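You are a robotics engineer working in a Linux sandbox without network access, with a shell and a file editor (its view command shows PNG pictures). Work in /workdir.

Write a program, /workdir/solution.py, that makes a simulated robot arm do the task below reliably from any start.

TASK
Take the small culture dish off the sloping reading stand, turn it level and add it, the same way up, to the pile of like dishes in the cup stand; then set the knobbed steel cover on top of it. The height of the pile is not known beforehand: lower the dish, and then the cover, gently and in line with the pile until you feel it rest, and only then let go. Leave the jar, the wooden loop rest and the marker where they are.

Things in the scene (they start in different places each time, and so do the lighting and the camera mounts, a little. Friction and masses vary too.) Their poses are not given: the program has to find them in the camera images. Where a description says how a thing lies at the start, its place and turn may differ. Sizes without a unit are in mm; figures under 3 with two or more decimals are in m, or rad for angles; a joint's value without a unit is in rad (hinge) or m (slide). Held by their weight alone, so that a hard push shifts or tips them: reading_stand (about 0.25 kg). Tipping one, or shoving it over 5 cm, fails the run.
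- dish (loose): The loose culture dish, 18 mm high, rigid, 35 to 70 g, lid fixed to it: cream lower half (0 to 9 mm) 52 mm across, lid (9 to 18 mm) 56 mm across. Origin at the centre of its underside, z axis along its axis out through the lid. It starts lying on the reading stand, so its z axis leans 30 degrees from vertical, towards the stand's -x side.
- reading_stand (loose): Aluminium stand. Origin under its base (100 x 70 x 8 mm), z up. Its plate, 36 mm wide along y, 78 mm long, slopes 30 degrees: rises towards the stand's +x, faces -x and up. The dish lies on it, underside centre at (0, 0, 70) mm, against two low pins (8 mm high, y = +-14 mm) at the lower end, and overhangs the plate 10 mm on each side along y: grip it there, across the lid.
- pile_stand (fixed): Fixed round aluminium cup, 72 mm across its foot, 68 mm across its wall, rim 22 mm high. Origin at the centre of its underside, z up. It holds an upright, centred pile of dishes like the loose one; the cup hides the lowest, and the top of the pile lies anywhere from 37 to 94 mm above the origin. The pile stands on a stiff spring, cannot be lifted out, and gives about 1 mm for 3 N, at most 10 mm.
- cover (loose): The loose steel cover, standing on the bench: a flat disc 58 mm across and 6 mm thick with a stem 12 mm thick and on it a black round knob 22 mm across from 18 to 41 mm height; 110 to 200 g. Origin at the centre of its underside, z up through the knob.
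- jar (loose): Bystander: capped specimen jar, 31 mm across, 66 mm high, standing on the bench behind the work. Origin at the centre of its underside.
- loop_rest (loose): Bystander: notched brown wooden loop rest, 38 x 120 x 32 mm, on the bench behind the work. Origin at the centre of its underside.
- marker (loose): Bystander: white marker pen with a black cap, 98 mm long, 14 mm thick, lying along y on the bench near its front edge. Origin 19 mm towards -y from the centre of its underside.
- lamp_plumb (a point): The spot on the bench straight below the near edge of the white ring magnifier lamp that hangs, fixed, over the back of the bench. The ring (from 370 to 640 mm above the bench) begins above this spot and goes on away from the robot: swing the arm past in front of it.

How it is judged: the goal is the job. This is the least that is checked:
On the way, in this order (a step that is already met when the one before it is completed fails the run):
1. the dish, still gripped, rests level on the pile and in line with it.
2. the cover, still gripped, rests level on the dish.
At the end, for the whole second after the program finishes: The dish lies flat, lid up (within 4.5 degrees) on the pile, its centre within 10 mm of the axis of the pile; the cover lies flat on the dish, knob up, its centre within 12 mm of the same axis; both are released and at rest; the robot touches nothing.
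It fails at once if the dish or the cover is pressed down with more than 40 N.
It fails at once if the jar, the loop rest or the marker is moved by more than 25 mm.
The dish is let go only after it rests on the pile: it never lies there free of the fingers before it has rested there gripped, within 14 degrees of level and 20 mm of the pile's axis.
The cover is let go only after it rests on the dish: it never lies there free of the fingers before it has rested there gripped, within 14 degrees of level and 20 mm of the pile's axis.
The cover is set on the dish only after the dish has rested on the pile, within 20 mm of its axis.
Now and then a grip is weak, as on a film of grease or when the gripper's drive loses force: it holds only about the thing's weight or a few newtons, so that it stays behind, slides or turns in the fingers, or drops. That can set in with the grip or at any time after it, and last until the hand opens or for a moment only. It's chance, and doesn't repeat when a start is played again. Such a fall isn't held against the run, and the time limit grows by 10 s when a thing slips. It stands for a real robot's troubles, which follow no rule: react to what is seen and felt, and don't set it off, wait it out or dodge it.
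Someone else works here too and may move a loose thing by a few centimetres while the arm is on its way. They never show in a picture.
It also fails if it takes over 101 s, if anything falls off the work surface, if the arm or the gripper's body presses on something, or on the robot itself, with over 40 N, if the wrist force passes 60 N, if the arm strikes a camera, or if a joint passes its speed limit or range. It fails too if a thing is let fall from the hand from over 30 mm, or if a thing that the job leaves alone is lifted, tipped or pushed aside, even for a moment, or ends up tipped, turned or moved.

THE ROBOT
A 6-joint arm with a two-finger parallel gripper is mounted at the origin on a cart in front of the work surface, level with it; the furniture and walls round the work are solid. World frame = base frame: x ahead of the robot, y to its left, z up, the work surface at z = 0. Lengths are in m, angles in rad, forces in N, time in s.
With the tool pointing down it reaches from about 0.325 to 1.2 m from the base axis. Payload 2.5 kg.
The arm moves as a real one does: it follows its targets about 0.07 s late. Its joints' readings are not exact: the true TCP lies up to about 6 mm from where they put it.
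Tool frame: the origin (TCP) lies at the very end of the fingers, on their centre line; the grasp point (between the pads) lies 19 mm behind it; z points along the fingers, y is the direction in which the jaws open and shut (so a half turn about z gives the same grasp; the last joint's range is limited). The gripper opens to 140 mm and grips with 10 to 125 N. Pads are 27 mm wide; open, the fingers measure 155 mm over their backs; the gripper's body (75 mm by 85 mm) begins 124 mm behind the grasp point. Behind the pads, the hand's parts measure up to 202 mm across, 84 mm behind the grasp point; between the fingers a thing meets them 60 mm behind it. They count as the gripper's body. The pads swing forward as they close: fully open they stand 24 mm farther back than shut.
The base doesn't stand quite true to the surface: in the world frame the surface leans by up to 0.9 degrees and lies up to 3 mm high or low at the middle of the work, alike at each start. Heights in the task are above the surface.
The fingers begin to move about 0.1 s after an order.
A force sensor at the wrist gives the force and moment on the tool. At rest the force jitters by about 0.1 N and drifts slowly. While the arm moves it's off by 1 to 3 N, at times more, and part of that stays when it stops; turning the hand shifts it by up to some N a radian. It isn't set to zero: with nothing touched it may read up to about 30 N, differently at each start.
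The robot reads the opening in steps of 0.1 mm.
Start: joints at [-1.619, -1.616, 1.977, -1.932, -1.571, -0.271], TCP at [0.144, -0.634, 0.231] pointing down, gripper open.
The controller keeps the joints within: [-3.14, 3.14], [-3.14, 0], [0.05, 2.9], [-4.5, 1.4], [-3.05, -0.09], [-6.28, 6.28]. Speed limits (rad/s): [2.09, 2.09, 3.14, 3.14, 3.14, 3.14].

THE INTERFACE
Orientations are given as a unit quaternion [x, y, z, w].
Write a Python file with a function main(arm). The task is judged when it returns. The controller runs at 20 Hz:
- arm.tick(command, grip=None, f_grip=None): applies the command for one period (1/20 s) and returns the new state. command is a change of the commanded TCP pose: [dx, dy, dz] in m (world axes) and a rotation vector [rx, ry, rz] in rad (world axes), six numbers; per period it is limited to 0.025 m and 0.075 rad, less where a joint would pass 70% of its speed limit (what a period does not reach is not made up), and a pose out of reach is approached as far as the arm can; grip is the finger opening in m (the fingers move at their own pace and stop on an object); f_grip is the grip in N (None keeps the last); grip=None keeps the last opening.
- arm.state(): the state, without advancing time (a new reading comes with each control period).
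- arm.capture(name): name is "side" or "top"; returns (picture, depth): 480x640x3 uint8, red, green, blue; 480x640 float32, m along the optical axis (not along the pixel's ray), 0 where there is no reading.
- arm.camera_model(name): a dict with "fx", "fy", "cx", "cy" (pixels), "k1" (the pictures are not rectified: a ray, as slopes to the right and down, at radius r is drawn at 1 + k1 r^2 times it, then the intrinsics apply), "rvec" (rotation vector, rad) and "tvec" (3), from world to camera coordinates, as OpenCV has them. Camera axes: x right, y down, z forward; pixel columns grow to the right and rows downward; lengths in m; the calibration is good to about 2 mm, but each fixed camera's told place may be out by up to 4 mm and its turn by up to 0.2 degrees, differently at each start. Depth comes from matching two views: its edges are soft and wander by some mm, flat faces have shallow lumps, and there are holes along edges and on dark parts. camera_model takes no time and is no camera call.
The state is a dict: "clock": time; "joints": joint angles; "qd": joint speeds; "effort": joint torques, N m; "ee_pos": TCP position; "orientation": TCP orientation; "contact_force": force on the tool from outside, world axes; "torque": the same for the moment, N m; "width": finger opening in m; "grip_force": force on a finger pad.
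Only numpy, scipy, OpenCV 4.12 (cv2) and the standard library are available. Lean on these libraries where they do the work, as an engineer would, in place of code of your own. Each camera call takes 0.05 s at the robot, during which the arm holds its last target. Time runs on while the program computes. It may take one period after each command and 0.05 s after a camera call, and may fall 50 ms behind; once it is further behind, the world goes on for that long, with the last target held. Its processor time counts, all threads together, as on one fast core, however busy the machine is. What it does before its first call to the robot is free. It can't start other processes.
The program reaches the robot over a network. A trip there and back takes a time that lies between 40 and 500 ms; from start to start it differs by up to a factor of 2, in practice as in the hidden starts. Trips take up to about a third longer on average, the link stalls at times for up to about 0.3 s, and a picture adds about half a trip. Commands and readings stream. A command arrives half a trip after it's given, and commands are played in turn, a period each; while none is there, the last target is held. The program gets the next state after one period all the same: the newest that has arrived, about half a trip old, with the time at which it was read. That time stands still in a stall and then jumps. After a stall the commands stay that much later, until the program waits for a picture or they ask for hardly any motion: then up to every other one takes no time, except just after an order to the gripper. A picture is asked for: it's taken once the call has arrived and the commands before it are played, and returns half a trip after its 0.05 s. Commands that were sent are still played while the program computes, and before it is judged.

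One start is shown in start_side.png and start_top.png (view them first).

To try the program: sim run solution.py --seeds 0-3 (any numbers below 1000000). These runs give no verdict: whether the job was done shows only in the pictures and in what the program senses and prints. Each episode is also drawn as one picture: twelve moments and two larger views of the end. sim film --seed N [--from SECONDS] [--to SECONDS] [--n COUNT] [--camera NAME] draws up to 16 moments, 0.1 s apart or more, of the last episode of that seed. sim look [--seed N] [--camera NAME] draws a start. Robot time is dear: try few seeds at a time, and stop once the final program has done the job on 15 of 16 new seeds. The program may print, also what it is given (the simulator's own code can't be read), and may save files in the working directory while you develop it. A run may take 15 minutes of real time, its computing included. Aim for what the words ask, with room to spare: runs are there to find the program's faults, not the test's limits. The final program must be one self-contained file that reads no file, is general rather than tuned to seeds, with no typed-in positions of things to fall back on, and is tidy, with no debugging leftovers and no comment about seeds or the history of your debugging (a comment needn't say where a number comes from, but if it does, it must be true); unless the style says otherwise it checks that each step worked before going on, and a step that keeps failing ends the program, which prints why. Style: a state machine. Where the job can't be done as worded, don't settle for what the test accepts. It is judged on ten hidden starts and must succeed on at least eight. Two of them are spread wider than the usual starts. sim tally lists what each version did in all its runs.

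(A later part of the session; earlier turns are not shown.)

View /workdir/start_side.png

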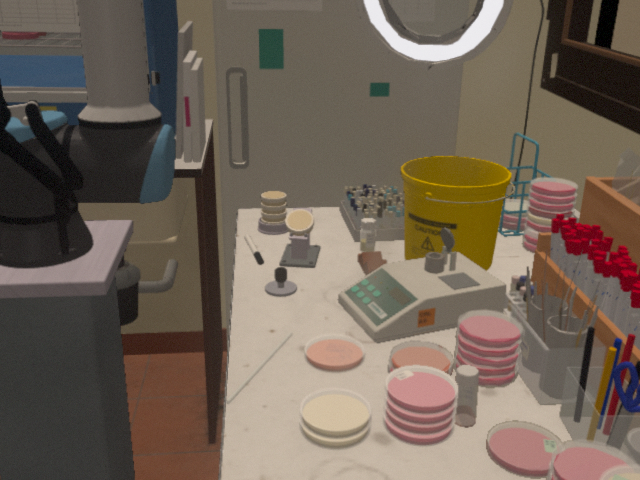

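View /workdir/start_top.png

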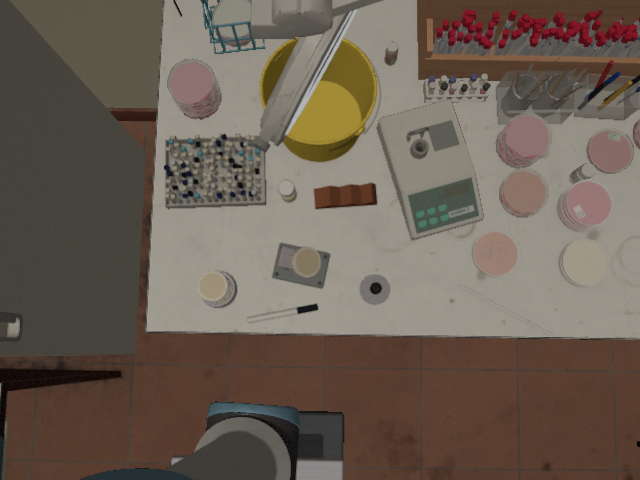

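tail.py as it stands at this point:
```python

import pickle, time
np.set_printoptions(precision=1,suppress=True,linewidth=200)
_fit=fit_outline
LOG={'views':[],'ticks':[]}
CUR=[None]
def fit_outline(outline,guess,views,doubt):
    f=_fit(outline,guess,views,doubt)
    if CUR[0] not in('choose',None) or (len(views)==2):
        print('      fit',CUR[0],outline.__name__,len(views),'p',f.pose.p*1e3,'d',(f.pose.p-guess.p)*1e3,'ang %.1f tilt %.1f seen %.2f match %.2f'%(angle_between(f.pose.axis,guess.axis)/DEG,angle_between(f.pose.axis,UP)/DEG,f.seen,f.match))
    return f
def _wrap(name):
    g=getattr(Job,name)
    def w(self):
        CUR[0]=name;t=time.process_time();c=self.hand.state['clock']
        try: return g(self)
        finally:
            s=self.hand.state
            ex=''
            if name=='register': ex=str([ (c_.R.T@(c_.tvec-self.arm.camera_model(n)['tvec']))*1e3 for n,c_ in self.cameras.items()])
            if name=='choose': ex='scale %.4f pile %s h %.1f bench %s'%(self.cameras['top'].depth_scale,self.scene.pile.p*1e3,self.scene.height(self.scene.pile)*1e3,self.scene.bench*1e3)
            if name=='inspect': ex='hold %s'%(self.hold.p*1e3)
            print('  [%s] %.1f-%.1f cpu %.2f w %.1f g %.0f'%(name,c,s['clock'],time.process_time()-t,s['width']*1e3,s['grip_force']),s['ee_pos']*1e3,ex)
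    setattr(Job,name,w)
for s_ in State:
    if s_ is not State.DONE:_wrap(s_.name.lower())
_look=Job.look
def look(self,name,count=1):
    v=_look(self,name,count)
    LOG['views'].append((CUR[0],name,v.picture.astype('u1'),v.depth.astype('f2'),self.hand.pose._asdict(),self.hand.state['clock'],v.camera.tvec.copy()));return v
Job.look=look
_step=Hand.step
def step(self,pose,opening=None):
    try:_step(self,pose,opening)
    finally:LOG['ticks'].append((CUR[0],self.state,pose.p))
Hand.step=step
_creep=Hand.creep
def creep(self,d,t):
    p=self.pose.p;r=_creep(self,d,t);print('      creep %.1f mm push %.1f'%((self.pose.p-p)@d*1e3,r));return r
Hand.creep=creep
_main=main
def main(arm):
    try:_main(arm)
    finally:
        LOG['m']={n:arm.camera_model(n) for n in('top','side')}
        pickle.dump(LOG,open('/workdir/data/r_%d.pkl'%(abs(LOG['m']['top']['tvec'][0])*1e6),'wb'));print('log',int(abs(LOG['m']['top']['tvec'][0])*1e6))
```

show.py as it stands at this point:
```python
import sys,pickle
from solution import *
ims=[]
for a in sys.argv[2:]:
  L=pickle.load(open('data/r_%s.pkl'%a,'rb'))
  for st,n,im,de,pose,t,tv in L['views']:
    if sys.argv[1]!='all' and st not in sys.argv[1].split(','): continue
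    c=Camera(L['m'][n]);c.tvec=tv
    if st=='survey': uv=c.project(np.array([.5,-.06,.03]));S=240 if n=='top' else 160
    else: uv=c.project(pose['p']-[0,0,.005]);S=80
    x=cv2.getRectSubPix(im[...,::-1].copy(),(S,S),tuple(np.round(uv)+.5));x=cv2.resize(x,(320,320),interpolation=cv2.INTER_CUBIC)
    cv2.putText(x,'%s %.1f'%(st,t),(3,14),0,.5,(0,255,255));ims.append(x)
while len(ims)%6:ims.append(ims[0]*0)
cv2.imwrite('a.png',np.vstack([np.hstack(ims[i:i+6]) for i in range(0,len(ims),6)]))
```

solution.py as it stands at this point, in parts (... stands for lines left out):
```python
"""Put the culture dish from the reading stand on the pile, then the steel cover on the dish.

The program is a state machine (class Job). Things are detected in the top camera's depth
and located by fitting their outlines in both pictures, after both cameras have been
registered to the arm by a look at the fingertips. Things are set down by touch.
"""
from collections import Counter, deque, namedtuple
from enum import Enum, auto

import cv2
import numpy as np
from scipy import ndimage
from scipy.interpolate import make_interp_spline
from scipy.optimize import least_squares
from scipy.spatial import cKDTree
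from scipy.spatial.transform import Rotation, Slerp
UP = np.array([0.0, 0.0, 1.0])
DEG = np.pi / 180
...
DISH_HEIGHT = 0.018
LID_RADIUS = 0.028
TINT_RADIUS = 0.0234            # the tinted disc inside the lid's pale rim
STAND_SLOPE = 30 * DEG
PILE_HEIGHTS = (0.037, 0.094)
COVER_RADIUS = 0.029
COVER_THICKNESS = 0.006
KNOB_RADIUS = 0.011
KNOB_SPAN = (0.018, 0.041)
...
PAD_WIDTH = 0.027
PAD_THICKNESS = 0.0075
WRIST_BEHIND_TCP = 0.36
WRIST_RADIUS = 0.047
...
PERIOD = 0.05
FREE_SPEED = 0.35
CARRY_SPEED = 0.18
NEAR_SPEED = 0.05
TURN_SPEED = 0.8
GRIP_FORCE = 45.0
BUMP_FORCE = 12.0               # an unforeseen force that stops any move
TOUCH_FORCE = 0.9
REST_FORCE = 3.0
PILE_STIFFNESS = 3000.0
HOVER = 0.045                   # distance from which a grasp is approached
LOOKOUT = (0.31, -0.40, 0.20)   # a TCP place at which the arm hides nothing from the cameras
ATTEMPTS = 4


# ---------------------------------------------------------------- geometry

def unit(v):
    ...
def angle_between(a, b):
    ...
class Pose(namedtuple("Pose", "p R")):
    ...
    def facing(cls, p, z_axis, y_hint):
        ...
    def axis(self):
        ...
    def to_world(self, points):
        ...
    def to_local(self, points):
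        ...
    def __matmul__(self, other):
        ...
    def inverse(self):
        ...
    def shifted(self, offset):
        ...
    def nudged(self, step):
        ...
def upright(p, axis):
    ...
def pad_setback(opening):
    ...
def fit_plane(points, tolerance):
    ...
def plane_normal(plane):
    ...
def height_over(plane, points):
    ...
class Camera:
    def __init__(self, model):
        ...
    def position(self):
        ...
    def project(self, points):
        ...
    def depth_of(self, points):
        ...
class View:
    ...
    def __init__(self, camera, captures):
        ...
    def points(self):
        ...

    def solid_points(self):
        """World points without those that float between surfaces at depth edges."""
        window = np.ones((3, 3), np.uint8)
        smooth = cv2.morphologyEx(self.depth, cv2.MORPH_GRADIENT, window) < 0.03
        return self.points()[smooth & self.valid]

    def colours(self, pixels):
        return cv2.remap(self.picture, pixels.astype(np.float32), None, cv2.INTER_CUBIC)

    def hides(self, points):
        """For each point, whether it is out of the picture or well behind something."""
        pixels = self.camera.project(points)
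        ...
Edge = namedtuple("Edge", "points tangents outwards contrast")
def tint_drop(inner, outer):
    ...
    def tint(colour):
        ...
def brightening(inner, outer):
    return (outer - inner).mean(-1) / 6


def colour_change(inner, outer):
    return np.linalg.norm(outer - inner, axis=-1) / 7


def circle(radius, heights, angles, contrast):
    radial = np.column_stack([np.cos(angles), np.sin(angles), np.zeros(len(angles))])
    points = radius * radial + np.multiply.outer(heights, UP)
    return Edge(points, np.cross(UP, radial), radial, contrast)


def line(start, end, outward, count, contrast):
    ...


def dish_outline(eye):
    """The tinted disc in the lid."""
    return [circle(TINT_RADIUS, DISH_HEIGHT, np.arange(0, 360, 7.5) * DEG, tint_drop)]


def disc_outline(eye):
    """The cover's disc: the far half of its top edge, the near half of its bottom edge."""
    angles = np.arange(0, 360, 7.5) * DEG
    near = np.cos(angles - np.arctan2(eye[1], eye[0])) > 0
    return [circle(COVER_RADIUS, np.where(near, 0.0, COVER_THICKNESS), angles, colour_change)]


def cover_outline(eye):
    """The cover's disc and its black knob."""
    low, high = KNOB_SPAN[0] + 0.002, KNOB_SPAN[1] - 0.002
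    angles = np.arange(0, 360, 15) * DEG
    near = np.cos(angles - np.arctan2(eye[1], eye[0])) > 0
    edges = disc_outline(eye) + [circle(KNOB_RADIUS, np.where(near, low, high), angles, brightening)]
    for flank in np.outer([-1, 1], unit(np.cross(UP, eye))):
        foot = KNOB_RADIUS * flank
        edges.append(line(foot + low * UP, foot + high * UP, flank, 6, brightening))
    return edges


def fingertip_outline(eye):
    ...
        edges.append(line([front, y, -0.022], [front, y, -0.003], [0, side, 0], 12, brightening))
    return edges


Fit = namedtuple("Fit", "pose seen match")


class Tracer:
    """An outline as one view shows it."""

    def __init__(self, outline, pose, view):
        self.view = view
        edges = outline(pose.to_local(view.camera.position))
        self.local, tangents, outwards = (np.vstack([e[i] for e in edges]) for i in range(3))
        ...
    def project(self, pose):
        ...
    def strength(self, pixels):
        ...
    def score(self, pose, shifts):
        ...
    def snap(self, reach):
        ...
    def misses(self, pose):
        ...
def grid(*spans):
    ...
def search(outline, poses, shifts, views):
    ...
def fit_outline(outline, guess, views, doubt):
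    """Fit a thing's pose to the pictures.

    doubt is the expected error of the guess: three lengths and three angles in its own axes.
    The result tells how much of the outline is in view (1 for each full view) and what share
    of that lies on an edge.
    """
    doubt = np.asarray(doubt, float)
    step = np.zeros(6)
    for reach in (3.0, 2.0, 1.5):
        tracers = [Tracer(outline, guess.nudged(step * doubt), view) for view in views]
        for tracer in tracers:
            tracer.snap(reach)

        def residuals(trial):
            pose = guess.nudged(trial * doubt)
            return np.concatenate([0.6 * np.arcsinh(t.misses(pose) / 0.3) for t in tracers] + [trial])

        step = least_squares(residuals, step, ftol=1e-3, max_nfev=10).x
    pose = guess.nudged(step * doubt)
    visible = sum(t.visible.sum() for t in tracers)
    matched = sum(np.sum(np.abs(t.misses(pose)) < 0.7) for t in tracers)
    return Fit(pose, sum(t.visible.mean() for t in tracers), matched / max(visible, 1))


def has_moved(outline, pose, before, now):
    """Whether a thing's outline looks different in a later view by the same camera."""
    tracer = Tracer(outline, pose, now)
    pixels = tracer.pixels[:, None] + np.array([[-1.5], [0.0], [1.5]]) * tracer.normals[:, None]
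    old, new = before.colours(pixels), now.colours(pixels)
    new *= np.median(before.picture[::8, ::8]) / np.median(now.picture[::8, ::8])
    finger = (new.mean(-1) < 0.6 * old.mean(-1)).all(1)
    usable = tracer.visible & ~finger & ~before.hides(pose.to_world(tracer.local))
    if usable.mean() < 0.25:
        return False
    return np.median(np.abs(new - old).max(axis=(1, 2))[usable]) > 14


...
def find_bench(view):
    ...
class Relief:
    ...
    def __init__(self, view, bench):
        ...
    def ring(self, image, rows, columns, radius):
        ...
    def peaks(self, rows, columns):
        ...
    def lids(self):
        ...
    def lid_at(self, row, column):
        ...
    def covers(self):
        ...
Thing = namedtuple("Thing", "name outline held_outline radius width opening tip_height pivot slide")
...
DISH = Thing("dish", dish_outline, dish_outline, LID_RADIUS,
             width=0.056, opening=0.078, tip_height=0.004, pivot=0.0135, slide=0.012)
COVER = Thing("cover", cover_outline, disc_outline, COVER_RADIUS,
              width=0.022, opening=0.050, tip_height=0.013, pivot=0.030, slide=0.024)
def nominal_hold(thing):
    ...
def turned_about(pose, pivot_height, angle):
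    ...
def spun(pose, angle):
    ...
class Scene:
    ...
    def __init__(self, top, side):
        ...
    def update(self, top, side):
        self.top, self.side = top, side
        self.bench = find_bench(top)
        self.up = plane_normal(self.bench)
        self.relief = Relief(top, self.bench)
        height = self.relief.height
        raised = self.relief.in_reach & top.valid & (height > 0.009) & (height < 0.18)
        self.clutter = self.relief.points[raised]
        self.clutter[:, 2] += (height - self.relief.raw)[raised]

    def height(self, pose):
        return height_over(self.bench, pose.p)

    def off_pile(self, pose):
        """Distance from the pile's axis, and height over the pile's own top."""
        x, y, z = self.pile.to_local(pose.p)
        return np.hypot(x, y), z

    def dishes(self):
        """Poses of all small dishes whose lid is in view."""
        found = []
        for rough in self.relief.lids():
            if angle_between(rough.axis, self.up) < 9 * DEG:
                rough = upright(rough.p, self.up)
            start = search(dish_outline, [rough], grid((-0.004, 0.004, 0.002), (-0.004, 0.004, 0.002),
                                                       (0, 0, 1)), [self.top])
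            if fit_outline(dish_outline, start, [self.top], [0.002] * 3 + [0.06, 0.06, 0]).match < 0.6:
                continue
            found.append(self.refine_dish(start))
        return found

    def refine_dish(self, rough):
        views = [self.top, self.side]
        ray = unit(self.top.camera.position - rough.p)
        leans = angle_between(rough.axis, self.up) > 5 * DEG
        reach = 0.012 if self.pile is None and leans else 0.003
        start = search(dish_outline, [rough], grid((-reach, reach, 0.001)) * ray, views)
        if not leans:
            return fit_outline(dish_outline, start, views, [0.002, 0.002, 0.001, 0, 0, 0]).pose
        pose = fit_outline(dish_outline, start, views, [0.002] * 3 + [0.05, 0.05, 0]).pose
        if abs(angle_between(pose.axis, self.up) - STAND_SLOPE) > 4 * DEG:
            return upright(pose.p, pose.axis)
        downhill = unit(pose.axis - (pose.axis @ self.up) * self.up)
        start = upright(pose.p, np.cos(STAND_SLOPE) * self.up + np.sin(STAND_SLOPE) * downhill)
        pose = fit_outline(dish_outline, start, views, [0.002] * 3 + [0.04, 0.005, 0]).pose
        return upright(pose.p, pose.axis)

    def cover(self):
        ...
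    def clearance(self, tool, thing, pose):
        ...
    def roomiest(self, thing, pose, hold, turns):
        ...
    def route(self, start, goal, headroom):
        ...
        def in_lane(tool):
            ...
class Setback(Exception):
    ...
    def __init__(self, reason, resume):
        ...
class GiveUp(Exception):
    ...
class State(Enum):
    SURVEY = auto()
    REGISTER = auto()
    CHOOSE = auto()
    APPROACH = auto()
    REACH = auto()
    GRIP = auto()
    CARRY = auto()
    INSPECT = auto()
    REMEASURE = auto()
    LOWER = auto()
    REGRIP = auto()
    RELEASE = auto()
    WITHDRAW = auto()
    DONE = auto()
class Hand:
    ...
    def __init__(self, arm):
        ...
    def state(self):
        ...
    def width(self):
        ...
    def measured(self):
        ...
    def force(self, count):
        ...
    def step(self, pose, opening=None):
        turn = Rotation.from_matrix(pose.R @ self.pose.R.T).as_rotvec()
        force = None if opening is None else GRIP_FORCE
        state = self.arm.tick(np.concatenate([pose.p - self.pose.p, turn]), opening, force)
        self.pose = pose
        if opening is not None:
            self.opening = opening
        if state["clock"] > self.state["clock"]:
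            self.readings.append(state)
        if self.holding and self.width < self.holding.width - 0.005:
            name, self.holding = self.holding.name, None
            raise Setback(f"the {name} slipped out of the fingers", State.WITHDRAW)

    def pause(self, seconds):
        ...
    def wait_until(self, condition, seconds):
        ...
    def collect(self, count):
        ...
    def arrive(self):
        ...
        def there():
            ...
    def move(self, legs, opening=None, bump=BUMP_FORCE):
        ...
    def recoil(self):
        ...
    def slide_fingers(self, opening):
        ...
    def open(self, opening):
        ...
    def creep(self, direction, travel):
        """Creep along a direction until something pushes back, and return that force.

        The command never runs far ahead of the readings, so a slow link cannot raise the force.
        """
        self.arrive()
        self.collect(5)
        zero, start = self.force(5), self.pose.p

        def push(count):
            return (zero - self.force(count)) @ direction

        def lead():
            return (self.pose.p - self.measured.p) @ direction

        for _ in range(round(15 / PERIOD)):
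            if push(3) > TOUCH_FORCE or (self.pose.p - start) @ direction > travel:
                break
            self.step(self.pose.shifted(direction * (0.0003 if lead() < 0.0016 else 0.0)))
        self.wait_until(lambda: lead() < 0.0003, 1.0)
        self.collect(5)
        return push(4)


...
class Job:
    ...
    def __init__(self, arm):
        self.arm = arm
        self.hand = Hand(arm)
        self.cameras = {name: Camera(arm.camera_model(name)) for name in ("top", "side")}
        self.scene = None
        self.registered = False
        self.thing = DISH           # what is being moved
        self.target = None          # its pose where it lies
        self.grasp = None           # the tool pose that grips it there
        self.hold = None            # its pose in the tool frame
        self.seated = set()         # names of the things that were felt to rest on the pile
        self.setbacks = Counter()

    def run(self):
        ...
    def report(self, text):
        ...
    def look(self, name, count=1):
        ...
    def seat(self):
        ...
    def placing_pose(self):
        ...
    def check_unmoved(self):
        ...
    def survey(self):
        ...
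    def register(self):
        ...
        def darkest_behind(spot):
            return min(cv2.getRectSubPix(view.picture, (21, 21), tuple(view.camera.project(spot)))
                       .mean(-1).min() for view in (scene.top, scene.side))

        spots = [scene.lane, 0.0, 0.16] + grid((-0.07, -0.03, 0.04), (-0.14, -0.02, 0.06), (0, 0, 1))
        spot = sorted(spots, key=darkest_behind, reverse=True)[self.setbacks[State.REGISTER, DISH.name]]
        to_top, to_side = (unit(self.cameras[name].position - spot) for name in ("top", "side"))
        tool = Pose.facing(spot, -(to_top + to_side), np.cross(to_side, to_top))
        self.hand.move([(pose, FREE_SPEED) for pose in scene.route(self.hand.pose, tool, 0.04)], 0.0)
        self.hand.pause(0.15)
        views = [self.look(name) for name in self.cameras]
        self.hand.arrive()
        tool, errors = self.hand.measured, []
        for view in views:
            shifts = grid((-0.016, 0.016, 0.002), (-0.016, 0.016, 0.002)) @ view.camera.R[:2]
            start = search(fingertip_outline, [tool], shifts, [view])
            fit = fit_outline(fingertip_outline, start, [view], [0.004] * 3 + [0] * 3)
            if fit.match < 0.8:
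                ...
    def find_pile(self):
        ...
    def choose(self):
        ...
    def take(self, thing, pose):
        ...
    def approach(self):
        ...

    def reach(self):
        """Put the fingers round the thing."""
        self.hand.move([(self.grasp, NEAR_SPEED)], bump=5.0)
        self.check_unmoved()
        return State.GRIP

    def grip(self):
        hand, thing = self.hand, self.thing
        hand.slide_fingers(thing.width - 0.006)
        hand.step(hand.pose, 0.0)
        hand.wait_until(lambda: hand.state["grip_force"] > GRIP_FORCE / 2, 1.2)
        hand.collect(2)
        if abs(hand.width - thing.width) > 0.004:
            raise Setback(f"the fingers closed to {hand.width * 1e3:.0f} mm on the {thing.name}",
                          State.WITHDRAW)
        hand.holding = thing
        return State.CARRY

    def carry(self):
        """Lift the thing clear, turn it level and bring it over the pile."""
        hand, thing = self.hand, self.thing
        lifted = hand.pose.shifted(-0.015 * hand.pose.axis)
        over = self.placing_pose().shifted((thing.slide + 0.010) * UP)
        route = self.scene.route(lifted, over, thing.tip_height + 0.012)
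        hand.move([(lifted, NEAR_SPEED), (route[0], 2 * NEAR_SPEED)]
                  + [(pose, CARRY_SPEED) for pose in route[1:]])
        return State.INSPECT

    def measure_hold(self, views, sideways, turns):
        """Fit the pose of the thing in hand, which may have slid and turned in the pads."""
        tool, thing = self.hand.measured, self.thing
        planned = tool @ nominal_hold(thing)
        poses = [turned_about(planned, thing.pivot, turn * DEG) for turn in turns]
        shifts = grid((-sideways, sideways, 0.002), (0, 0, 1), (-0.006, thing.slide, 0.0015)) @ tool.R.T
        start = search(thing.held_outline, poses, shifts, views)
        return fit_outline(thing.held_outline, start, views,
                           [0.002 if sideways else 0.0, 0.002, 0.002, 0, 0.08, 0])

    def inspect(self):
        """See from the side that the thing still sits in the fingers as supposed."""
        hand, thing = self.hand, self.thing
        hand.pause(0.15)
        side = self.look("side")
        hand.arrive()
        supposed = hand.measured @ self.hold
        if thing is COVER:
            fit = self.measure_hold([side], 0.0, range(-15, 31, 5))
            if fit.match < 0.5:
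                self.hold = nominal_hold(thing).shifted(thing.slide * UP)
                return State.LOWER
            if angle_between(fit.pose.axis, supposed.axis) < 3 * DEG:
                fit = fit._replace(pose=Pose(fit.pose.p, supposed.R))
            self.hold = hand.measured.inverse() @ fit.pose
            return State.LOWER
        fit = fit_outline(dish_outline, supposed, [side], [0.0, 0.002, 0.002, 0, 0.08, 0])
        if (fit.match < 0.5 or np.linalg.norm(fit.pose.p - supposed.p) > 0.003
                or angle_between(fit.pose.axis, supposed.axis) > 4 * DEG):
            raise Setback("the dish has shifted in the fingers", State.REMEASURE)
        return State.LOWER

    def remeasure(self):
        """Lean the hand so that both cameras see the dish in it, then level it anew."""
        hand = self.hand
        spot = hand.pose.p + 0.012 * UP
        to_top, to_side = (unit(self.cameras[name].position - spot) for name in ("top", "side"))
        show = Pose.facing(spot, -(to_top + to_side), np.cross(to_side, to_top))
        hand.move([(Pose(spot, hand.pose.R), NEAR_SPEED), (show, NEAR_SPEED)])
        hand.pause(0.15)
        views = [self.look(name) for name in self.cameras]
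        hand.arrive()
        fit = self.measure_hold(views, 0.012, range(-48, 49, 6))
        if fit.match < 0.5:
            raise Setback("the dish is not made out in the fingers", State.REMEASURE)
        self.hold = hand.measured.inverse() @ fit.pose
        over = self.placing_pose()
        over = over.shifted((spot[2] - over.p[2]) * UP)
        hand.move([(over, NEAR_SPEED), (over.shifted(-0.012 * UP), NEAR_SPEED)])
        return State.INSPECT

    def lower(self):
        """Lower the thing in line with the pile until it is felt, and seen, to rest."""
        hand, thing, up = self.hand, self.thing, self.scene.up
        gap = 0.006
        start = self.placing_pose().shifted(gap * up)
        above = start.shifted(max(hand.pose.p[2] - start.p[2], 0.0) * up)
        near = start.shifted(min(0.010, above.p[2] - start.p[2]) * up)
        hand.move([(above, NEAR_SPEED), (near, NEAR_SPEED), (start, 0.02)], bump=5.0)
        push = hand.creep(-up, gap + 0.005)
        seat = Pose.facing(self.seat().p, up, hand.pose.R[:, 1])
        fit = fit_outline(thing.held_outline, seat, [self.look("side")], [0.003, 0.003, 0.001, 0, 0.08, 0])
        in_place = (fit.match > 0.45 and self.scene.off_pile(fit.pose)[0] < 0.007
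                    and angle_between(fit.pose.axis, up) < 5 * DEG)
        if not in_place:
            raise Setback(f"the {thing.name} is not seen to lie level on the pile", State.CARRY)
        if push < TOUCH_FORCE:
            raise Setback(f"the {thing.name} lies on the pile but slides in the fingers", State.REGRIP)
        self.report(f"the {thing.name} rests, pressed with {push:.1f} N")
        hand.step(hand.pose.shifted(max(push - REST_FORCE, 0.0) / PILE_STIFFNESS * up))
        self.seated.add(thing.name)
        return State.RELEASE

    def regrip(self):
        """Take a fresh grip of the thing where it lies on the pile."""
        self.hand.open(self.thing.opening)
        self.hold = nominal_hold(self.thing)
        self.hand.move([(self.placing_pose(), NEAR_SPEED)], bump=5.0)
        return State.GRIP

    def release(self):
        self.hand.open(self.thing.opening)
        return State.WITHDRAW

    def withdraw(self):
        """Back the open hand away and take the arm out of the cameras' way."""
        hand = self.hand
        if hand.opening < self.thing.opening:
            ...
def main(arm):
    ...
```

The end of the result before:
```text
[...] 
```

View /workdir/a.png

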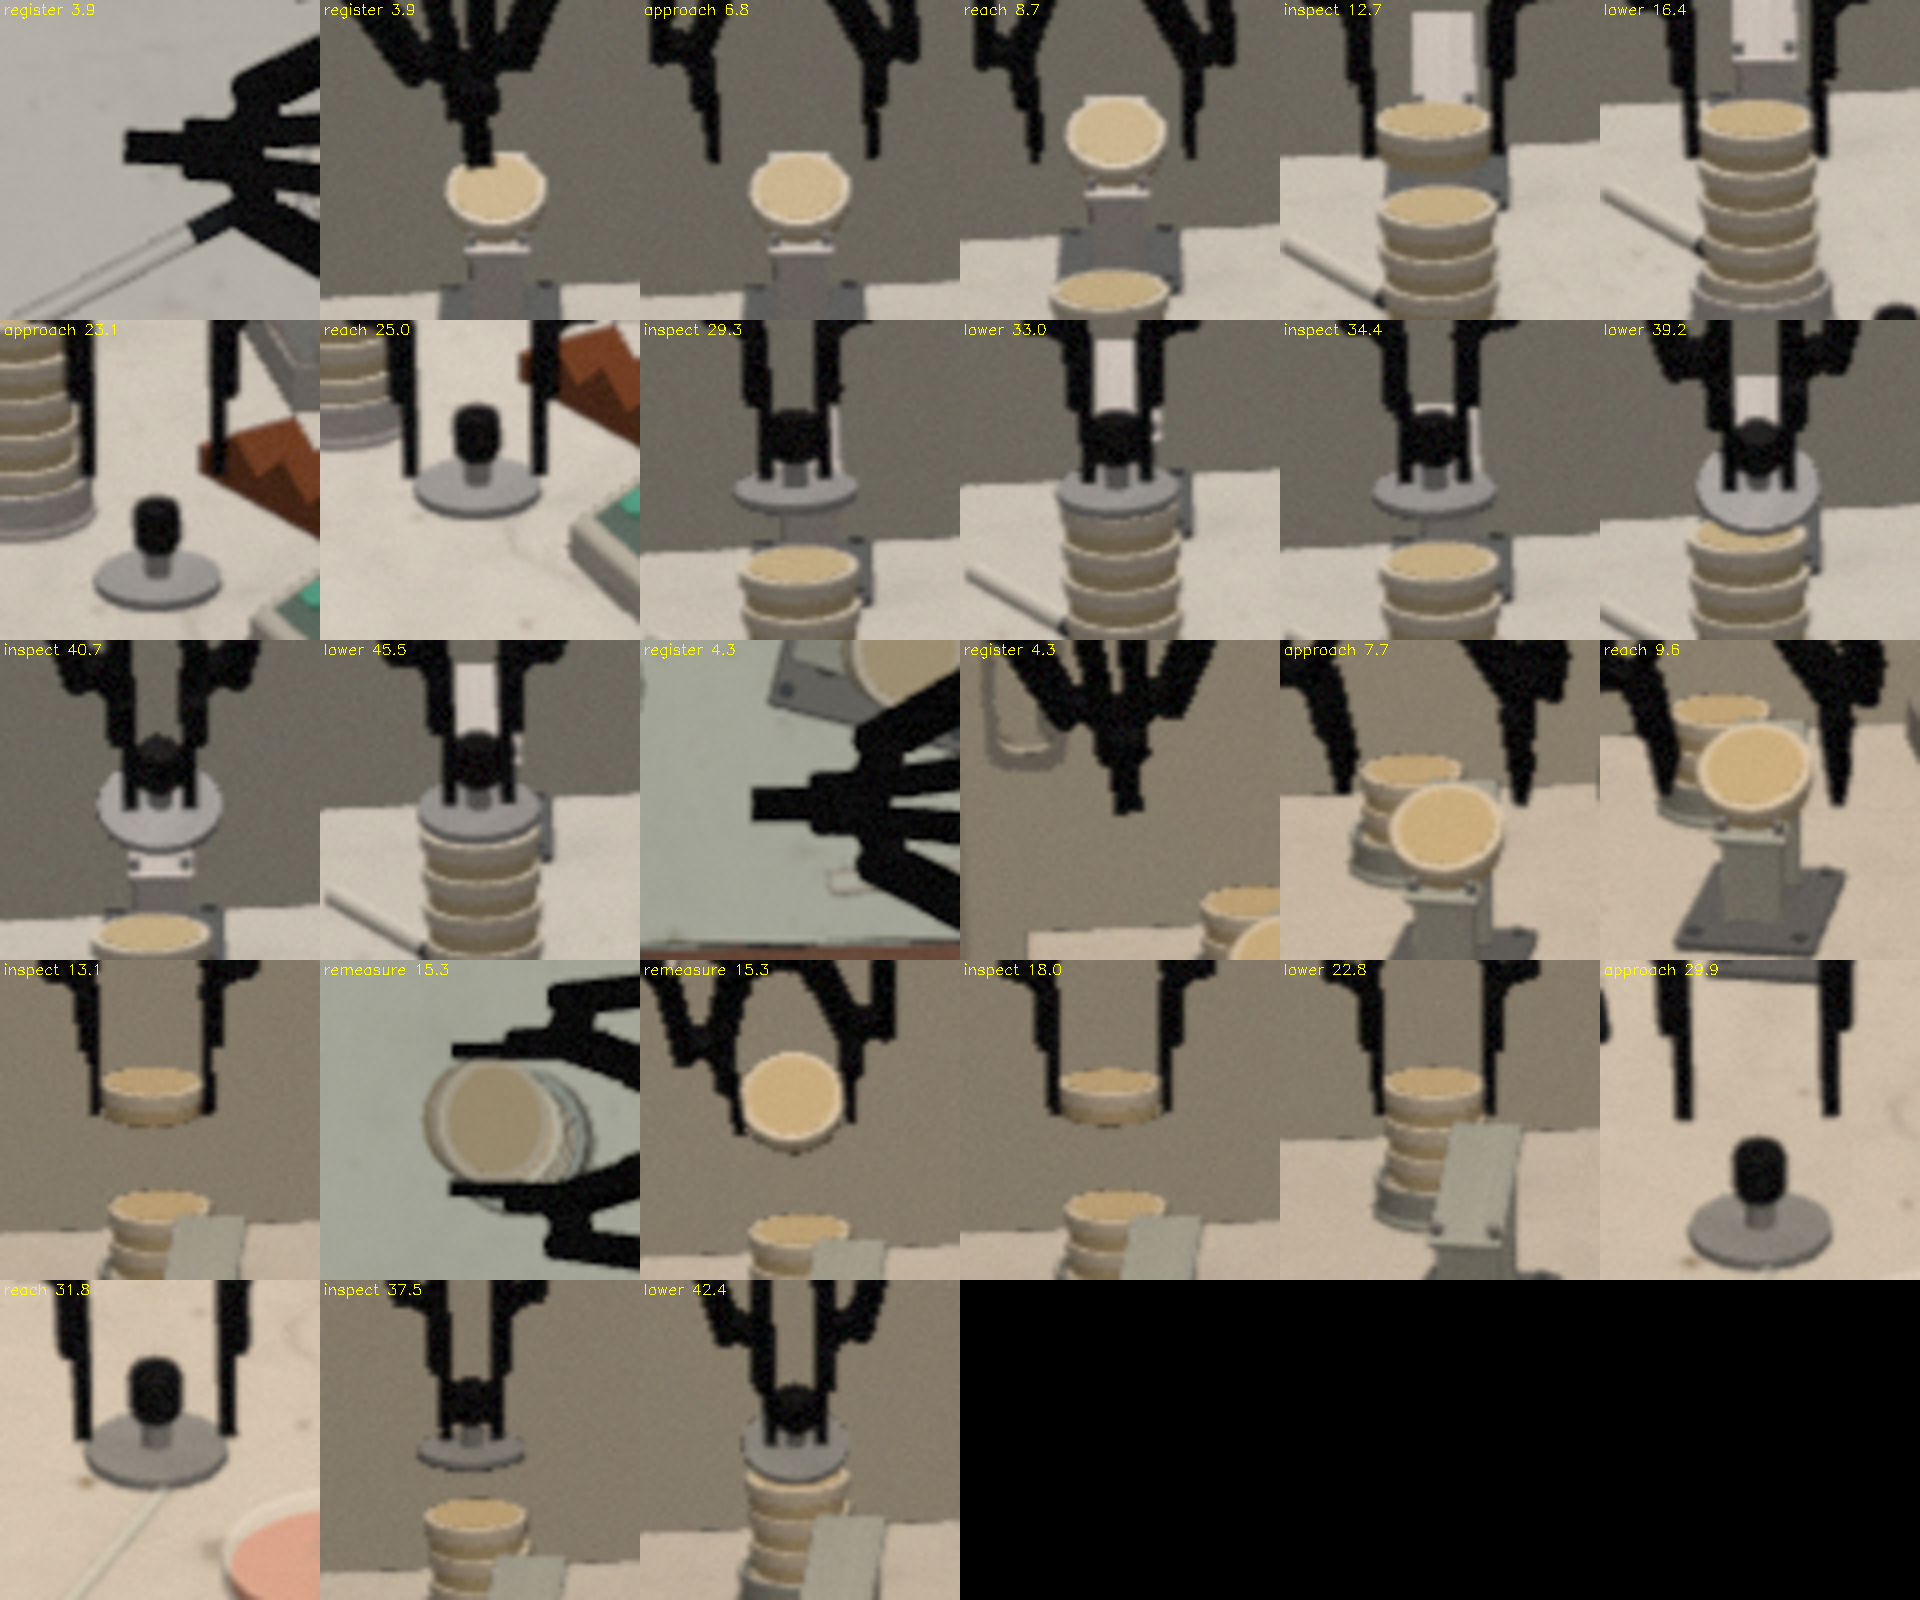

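```bash
cd /workdir; python3 - <<'E'
s=open('solution.py').read()
def rep(a,b):
    global s
    assert s.count(a)==1,(s.count(a),a)
    s=s.replace(a,b)
def between(a,b,new):
    global s
    i=s.index(a);j=s.index(b,i);s=s[:i]+new+s[j:]
rep("from enum import Enum, auto\n","from copy import copy\nfrom enum import Enum, auto\n")
rep('''    def colours(self, pixels):''','''    def against(self, background):
        """A view of what differs from a background; its second channel is the least nearby."""
        change = np.linalg.norm(self.lit_like(background) - background.picture, axis=-1)
        least = cv2.erode(change, np.ones((3, 3)))
        view = copy(self)
        view.picture = np.dstack([change, least])
        return view

    def lit_like(self, other):
        """The picture, scaled to the brightness of another by the same camera."""
        gain = np.median((other.picture[::8, ::8] + 1) / (self.picture[::8, ::8] + 1))
        return self.picture * gain

    def colours(self, pixels):''')
rep('''def circle(radius''','''def foreground_end(inner, outer):
    """Edge strength, in a view set against its background, where that background begins."""
    return (inner[..., 0] - outer[..., 0]) / 4 * np.clip((22 - outer[..., 1]) / 12, 0, 1)


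def circle(radius''')
rep("def disc_outline(eye):","def disc_outline(eye, contrast=foreground_end):")
rep("COVER_THICKNESS), angles, colour_change)]","COVER_THICKNESS), angles, contrast)]")
rep("    edges = disc_outline(eye) + [circle(KNOB_RADIUS, np.where(near, low, high), angles, brightening)]\n",
"    edges = disc_outline(eye, colour_change)\n    edges.append(circle(KNOB_RADIUS, np.where(near, low, high), angles, brightening))\n")
rep('''    old, new = before.colours(pixels), now.colours(pixels)
    new *= np.median(before.picture[::8, ::8]) / np.median(now.picture[::8, ::8])
''','''    old, new = before.colours(pixels), now.colours(pixels) * now.gain_to(before)
''')
rep("self.lit_like(background) - background.picture","self.picture * self.gain_to(background) - background.picture")
between("    def lit_like","    def colours",'''    def gain_to(self, other):
        """The factor that makes this picture as bright as another by the same camera."""
        return np.median((other.picture[::8, ::8] + 1) / (self.picture[::8, ::8] + 1))

''')
rep("REST_FORCE = 3.0\nPILE_STIFFNESS = 3000.0\n","")
rep("TOUCH_FORCE = 0.9\n","TOUCH_FORCE = 0.9\nSQUEEZE = 0.003                 # how much less than a thing's width the gripping fingers read\n")
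rep("self.holding.width - 0.005","self.holding.width - 3 * SQUEEZE")
rep("if push(3) > TOUCH_FORCE or","if push(2) > TOUCH_FORCE or")
rep("(0.0003 if lead() < 0.0016 else 0.0)","np.clip(0.0013 - lead(), 0.0, 0.0003)")
rep("self.wait_until(lambda: lead() < 0.0003, 1.0)\n        self.collect(5)\n        return push(4)",
    "self.wait_until(lambda: lead() < 0.0005, 0.8)\n        self.collect(6)\n        return push(4), (self.pose.p - start) @ direction")
rep("until something pushes back, and return that force.","until something pushes back; return that force and the way made.")
rep("fit.match < 0.8:","fit.match < 0.7:")
between("    def grip(self):","    def remeasure(self):",'''    def grip(self):
        """Close the fingers, and check that they hold the thing firmly."""
        hand, thing = self.hand, self.thing
        hand.slide_fingers(thing.width - 2 * SQUEEZE)
        hand.step(hand.pose, 0.0)
        firm = hand.wait_until(lambda: hand.state["grip_force"] > GRIP_FORCE / 2, 1.2)
        hand.collect(2)
        if abs(hand.width - (thing.width - SQUEEZE)) > 0.004:
            raise Setback(f"the fingers closed to {hand.width * 1e3:.0f} mm on the {thing.name}",
                          State.WITHDRAW)
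        if not firm:
            raise Setback(f"the grip on the {thing.name} is weak", State.REGRIP)
        hand.holding = thing
        return State.CARRY

    def carry(self):
        """Lift the thing clear, turn it level and bring it over the pile, in sight from the side."""
        hand, thing = self.hand, self.thing
        rim = self.seat().to_world(circle(thing.radius, 0.0, np.arange(0, 360, 30) * DEG, None).points)
        rise = thing.slide + 0.010
        while rise < 0.09 and self.scene.side.hides(rim + rise * UP).any():
            rise += 0.005
        lifted = hand.pose.shifted(0.015 * UP)
        droop = thing.radius * np.sin(angle_between((hand.pose @ self.hold).axis, UP))
        route = self.scene.route(lifted, self.placing_pose().shifted(rise * UP),
                                 thing.tip_height + droop / 2 + 0.012)
        hand.move([(lifted, NEAR_SPEED), (route[0], 2 * NEAR_SPEED)]
                  + [(pose, CARRY_SPEED) for pose in route[1:]])
        return State.INSPECT

    def measure_hold(self, views, sideways=0.0, turn=24):
        """Fit the pose of the thing in hand, which may have slid and turned in the pads."""
        tool, thing = self.hand.measured, self.thing
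        if thing is COVER:
            views = [view.against(self.scene.side) for view in views]
        poses = [turned_about(tool @ self.hold, thing.pivot, angle * DEG)
                 for angle in range(-turn, turn + 1, 4)]
        shifts = grid((-sideways, sideways, 0.002), (-0.0015, 0.0015, 0.0015),
                      (-0.009, thing.slide, 0.0015)) @ tool.R.T
        start = search(thing.held_outline, poses, shifts, views)
        return fit_outline(thing.held_outline, start, views,
                           [0.002 if sideways else 0.0, 0.002, 0.002, 0, 0.05, 0])

    def inspect(self):
        """See from the side how the thing sits in the fingers."""
        hand, thing = self.hand, self.thing
        hand.pause(0.15)
        side = self.look("side")
        hand.arrive()
        fit = self.measure_hold([side])
        hold = hand.measured.inverse() @ fit.pose
        turned = angle_between(hold.axis, self.hold.axis) > 4.5 * DEG
        if thing is DISH and (not is_sure(fit) or turned or abs(hold.p[2] - self.hold.p[2]) > 0.005):
            raise Setback("the dish has shifted in the fingers", State.REMEASURE)
        self.hold_is_seen = is_sure(fit)
        if self.hold_is_seen:
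            self.hold = hold if turned else Pose(np.array([self.hold.p[0], *hold.p[1:]]), self.hold.R)
        return State.LOWER

''')
rep("self.measure_hold(views, 0.012, range(-48, 49, 6))\n        if fit.match < 0.5:","self.measure_hold(views, sideways=0.012, turn=48)\n        if not is_sure(fit):")
rep('''class Tracer:''','''def is_sure(fit):
    return fit.seen > 0.6 and fit.match > 0.55


class Tracer:''')
rep("        self.seated = set() ","        self.hold_is_seen = False\n        self.seated = set() ")
between("    def lower(self):","    def release(self):",'''    def lower(self):
        """Lower the thing in line with the pile until it is felt to rest, and see that it is level."""
        hand, thing, up = self.hand, self.thing, self.scene.up
        gap = 0.006 if self.hold_is_seen else thing.slide + 0.006
        start = self.placing_pose().shifted(gap * up)
        drop = max(hand.pose.p[2] - start.p[2], 0.0)
        hand.move([(start.shifted(drop * up), NEAR_SPEED),
                   (start.shifted(min(drop, 0.008) * up), NEAR_SPEED), (start, 0.02)], bump=5.0)
        push, travel = hand.creep(-up, gap + 0.005)
        fit = self.measure_hold([self.look("side")])
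        if is_sure(fit):
            x, y, z = self.seat().to_local(fit.pose.p)
            in_place = np.hypot(x, y) < 0.007 and abs(z) < 0.006 and angle_between(fit.pose.axis, up) < 6 * DEG
        else:
            in_place = push > TOUCH_FORCE and travel > 0.002
        if not in_place:
            raise Setback(f"the {thing.name} does not lie level on the pile", State.CARRY)
        if push < TOUCH_FORCE:
            self.hold = nominal_hold(thing)
            self.grasp = self.placing_pose()
            raise Setback(f"the {thing.name} lies on the pile but slides in the fingers", State.REGRIP)
        self.report(f"the {thing.name} rests on the pile, pressed with {push:.1f} N")
        self.seated.add(thing.name)
        return State.RELEASE

    def regrip(self):
        """Open the hand for a fresh grip of the thing where it lies."""
        self.hand.open(self.thing.opening)
        self.hand.move([(self.grasp, NEAR_SPEED)], bump=5.0)
        return State.GRIP

''')
# cache the dishes of a survey
rep('''        self.clutter[:, 2] += (height - self.relief.raw)[raised]
''','''        self.clutter[:, 2] += (height - self.relief.raw)[raised]
        self.known_dishes = None
''')
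between('''    def dishes(self):''','''    def refine_dish''','''    def dishes(self):
        """Poses of all small dishes whose lid is in view."""
        if self.known_dishes is None:
            self.known_dishes = []
            shifts = grid((-0.004, 0.004, 0.002), (-0.004, 0.004, 0.002), (0, 0, 1))
            for rough in self.relief.lids():
                if angle_between(rough.axis, self.up) < 9 * DEG:
                    rough = upright(rough.p, self.up)
                start = search(dish_outline, [rough], shifts, [self.top])
                fit = fit_outline(dish_outline, start, [self.top], [0.002] * 3 + [0.06, 0.06, 0])
                if fit.match > 0.6:
                    self.known_dishes.append(self.refine_dish(start))
        return self.known_dishes

''')
open('solution.py','w').write(s)
t=open('tail.py').read()
t=t.replace("((self.pose.p-p)@d*1e3,r))","((self.pose.p-p)@d*1e3,r[0]))").replace("if CUR[0] not in('choose',None) or (len(views)==2):","if CUR[0] not in('choose',None):")
t=t.replace("if name=='choose': ex=","if name=='choose' and self.scene.pile is not None: ex=").replace("self.scene.bench*1e3)","self.scene.bench*1e3)+' target %s tilt %.1f'%(self.target.p*1e3,angle_between(self.target.axis,UP)/DEG)")
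open('tail.py','w').write(t)
E
cat > t4.py <<'E'
import sys,pickle,types,time
from solution import *
np.set_printoptions(precision=1,suppress=True,linewidth=200)
for a in sys.argv[1:]:
  L=pickle.load(open('data/r_%s.pkl'%a,'rb'));c=Camera(L['m']['side']);ns=0
  for st,n,im,de,pose,t,tv in L['views']:
    if n!='side':continue
    c.tvec=tv;v=View(c,[(im,de.astype('f4'))])
    if st=='survey':bg=v;ns+=1
    if st in('inspect','lower'):
        th=DISH if ns==1 else COVER
        j=types.SimpleNamespace(hand=types.SimpleNamespace(measured=Pose(**pose)),thing=th,hold=nominal_hold(th),scene=types.SimpleNamespace(side=bg))
        t0=time.process_time();f=Job.measure_hold(j,[v]);h=Pose(**pose).inverse()@f.pose
        print(a,st,'%.1f'%t,th.name,h.p*1e3,'pitch %.1f'%(h.axis[0]/DEG),'%.2f %.2f'%f[1:],'cpu %.2f'%(time.process_time()-t0))
E
python3 t4.py 106913 114766
```

```text
106913 inspect 12.7 dish [0.  0.5 3.2] pitch 0.9 1.00 0.94 cpu 0.10
106913 lower 16.4 dish [-0.   0.2  2.3] pitch 1.5 1.00 0.98 cpu 0.09
106913 inspect 29.3 cover [ 2.1  0.7 14. ] pitch -4.9 1.00 0.67 cpu 0.12
106913 lower 33.0 cover [ 2.1  0.9 13.6] pitch -4.8 1.00 0.79 cpu 0.12
106913 inspect 34.4 cover [ 2.1  0.9 14.2] pitch -2.2 1.00 0.67 cpu 0.13
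106913 lower 39.2 cover [ 2.1  0.5 14.2] pitch -3.8 1.00 0.50 cpu 0.13
106913 inspect 40.7 cover [ 2.2  0.2 15.2] pitch -4.7 1.00 0.58 cpu 0.11
106913 lower 45.5 cover [ 0.   0.3 16.4] pitch 0.4 1.00 0.62 cpu 0.13
114766 inspect 13.1 dish [0.  3.4 3.2] pitch 1.6 1.00 0.85 cpu 0.07
114766 inspect 18.0 dish [0.  3.1 3.1] pitch 0.5 1.00 0.94 cpu 0.07
114766 lower 22.8 dish [-0.9  1.   2.2] pitch 3.0 1.00 0.90 cpu 0.12
114766 inspect 37.5 cover [ 0.   3.  14.3] pitch 0.0 1.00 0.77 cpu 0.14
114766 lower 42.4 cover [ 0.   1.9 14.9] pitch -1.2 1.00 0.71 cpu 0.15
```

```bash
cd /workdir; python3 - <<'E'
s=open('solution.py').read()
def rep(a,b):
    global s
    assert s.count(a)==1,(s.count(a),a)
    s=s.replace(a,b)
i=s.index("def disc_outline");j=s.index("def cover_outline")
s=s[:i]+'''def disc_outline(eye, contrast=foreground_end):
    """The cover's disc: the far half of its top edge and the near half of both its edges."""
    angles = np.arange(0, 360, 7.5) * DEG
    facing = np.cos(angles - np.arctan2(eye[1], eye[0]))
    edges = [circle(COVER_RADIUS, np.where(facing > 0, 0.0, COVER_THICKNESS), angles, contrast)]
    if angle_between(eye, UP) > 40 * DEG:
        edges.append(circle(COVER_RADIUS, COVER_THICKNESS, angles[facing > 0.2], colour_change))
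    return edges


'''+s[j:]
rep("(3.0, 2.0, 1.5)","(2.0, 1.5, 1.25)")
open('solution.py','w').write(s)
E
python3 t4.py 106913 114766
python3 - <<'E'
import pickle,numpy as np,cv2
for a in (106913,114766):
  L=pickle.load(open('/workdir/data/r_%d.pkl'%a,'rb'))
  V=[v[2].mean(-1)[300:460,380:620] for v in L['views'] if v[1]=='side']
  print([(*np.round(cv2.phaseCorrelate(V[0],v)[0],2).tolist(),round(v.mean()/V[0].mean(),3).item()) for v in V])
E
```

```text
106913 inspect 12.7 dish [-0.   0.3  3.2] pitch 1.0 1.00 0.92 cpu 0.11
106913 lower 16.4 dish [-0.   0.1  2.3] pitch 1.6 1.00 0.98 cpu 0.10
106913 inspect 29.3 cover [ 2.1  0.5 14. ] pitch -4.4 1.00 0.61 cpu 0.15
106913 lower 33.0 cover [ 2.1  1.3 13.9] pitch -3.8 1.00 0.65 cpu 0.15
106913 inspect 34.4 cover [ 2.1  0.7 14. ] pitch -2.8 1.00 0.70 cpu 0.15
106913 lower 39.2 cover [ 2.1  0.1 14.4] pitch -3.6 1.00 0.64 cpu 0.13
106913 inspect 40.7 cover [ 2.1 -0.1 15. ] pitch -4.2 1.00 0.70 cpu 0.13
106913 lower 45.5 cover [ 0.   0.2 16.7] pitch 0.4 1.00 0.75 cpu 0.18
114766 inspect 13.1 dish [0.  3.2 3.1] pitch 1.4 1.00 0.88 cpu 0.14
114766 inspect 18.0 dish [0.  3.1 3.2] pitch 0.4 1.00 0.90 cpu 0.10
114766 lower 22.8 dish [-0.9  1.   2.2] pitch 3.0 1.00 0.90 cpu 0.08
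114766 inspect 37.5 cover [ 0.   3.  14.6] pitch 0.7 1.00 0.72 cpu 0.12
114766 lower 42.4 cover [ 0.   2.  14.9] pitch -0.9 1.00 0.62 cpu 0.12
[(0.0, 0.0, 1.0), (0.01, 0.0, 1.032), (-0.0, 0.03, 1.024), (-0.01, 0.02, 1.029), (0.01, -0.01, 1.04), (-0.0, 0.03, 1.041), (0.01, 0.02, 1.049), (-0.01, -0.01, 1.056), (-0.01, 0.01, 1.084), (-0.02, 0.01, 1.031), (0.01, 0.02, 1.04), (-0.01, -0.02, 1.034), (-0.02, 0.0, 1.037), (-0.01, 0.02, 1.035), (-0.0, 0.02, 1.039), (-0.02, 0.03, 1.036)]
[(0.0, 0.0, 1.0), (0.03, 0.01, 1.032), (-0.01, 0.0, 1.049), (0.01, 0.01, 1.057), (0.0, 0.02, 1.017), (-0.01, -0.0, 1.028), (0.03, 0.0, 1.016), (-0.0, 0.02, 1.026), (0.03, 0.0, 1.044), (0.02, -0.01, 1.091), (0.02, 0.0, 1.13), (0.0, 0.03, 1.012), (0.02, 0.01, 1.025), (0.01, 0.0, 1.036)]
```

```bash
cd /workdir; cat > t5.py <<'E'
import sys,pickle,types,time
from solution import *
ims=[]
for a in sys.argv[1:]:
  L=pickle.load(open('data/r_%s.pkl'%a,'rb'));c=Camera(L['m']['side']);ns=0
  for st,n,im,de,pose,t,tv in L['views']:
    if n!='side':continue
    c.tvec=tv;v=View(c,[(im,de.astype('f4'))])
    if st=='survey':bg=v;ns+=1
    if st in('inspect','lower') and ns>1:
        th=COVER
        j=types.SimpleNamespace(hand=types.SimpleNamespace(measured=Pose(**pose)),thing=th,hold=nominal_hold(th),scene=types.SimpleNamespace(side=bg))
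        f=Job.measure_hold(j,[v]);w=v.against(bg);T=Tracer(disc_outline,f.pose,w);T.snap(1.25)
        u=np.round(c.project(f.pose.p)).astype(int)-[22,25]
        for pic in (im[...,::-1],np.dstack([np.clip(w.picture[...,0]*2.5,0,255)]*3).astype('u1')):
            x=cv2.resize(pic[u[1]:u[1]+40,u[0]:u[0]+44],None,fx=10,fy=10,interpolation=cv2.INTER_NEAREST)
            for p,e,ok in zip(T.pixels,T.edge,T.found):
                cv2.circle(x,tuple(((p-u+.5)*10).astype(int)),2,(0,0,255),-1)
                if ok:cv2.circle(x,tuple(((e-u+.5)*10).astype(int)),2,(0,255,0),-1)
            ims.append(x)
ims=ims[:4]+ims[-4:]
cv2.imwrite('a.png',np.vstack([np.hstack(ims[i:i+4]) for i in range(0,len(ims),4)]))
E
python3 t5.py 106913 114766
```

View /workdir/a.png

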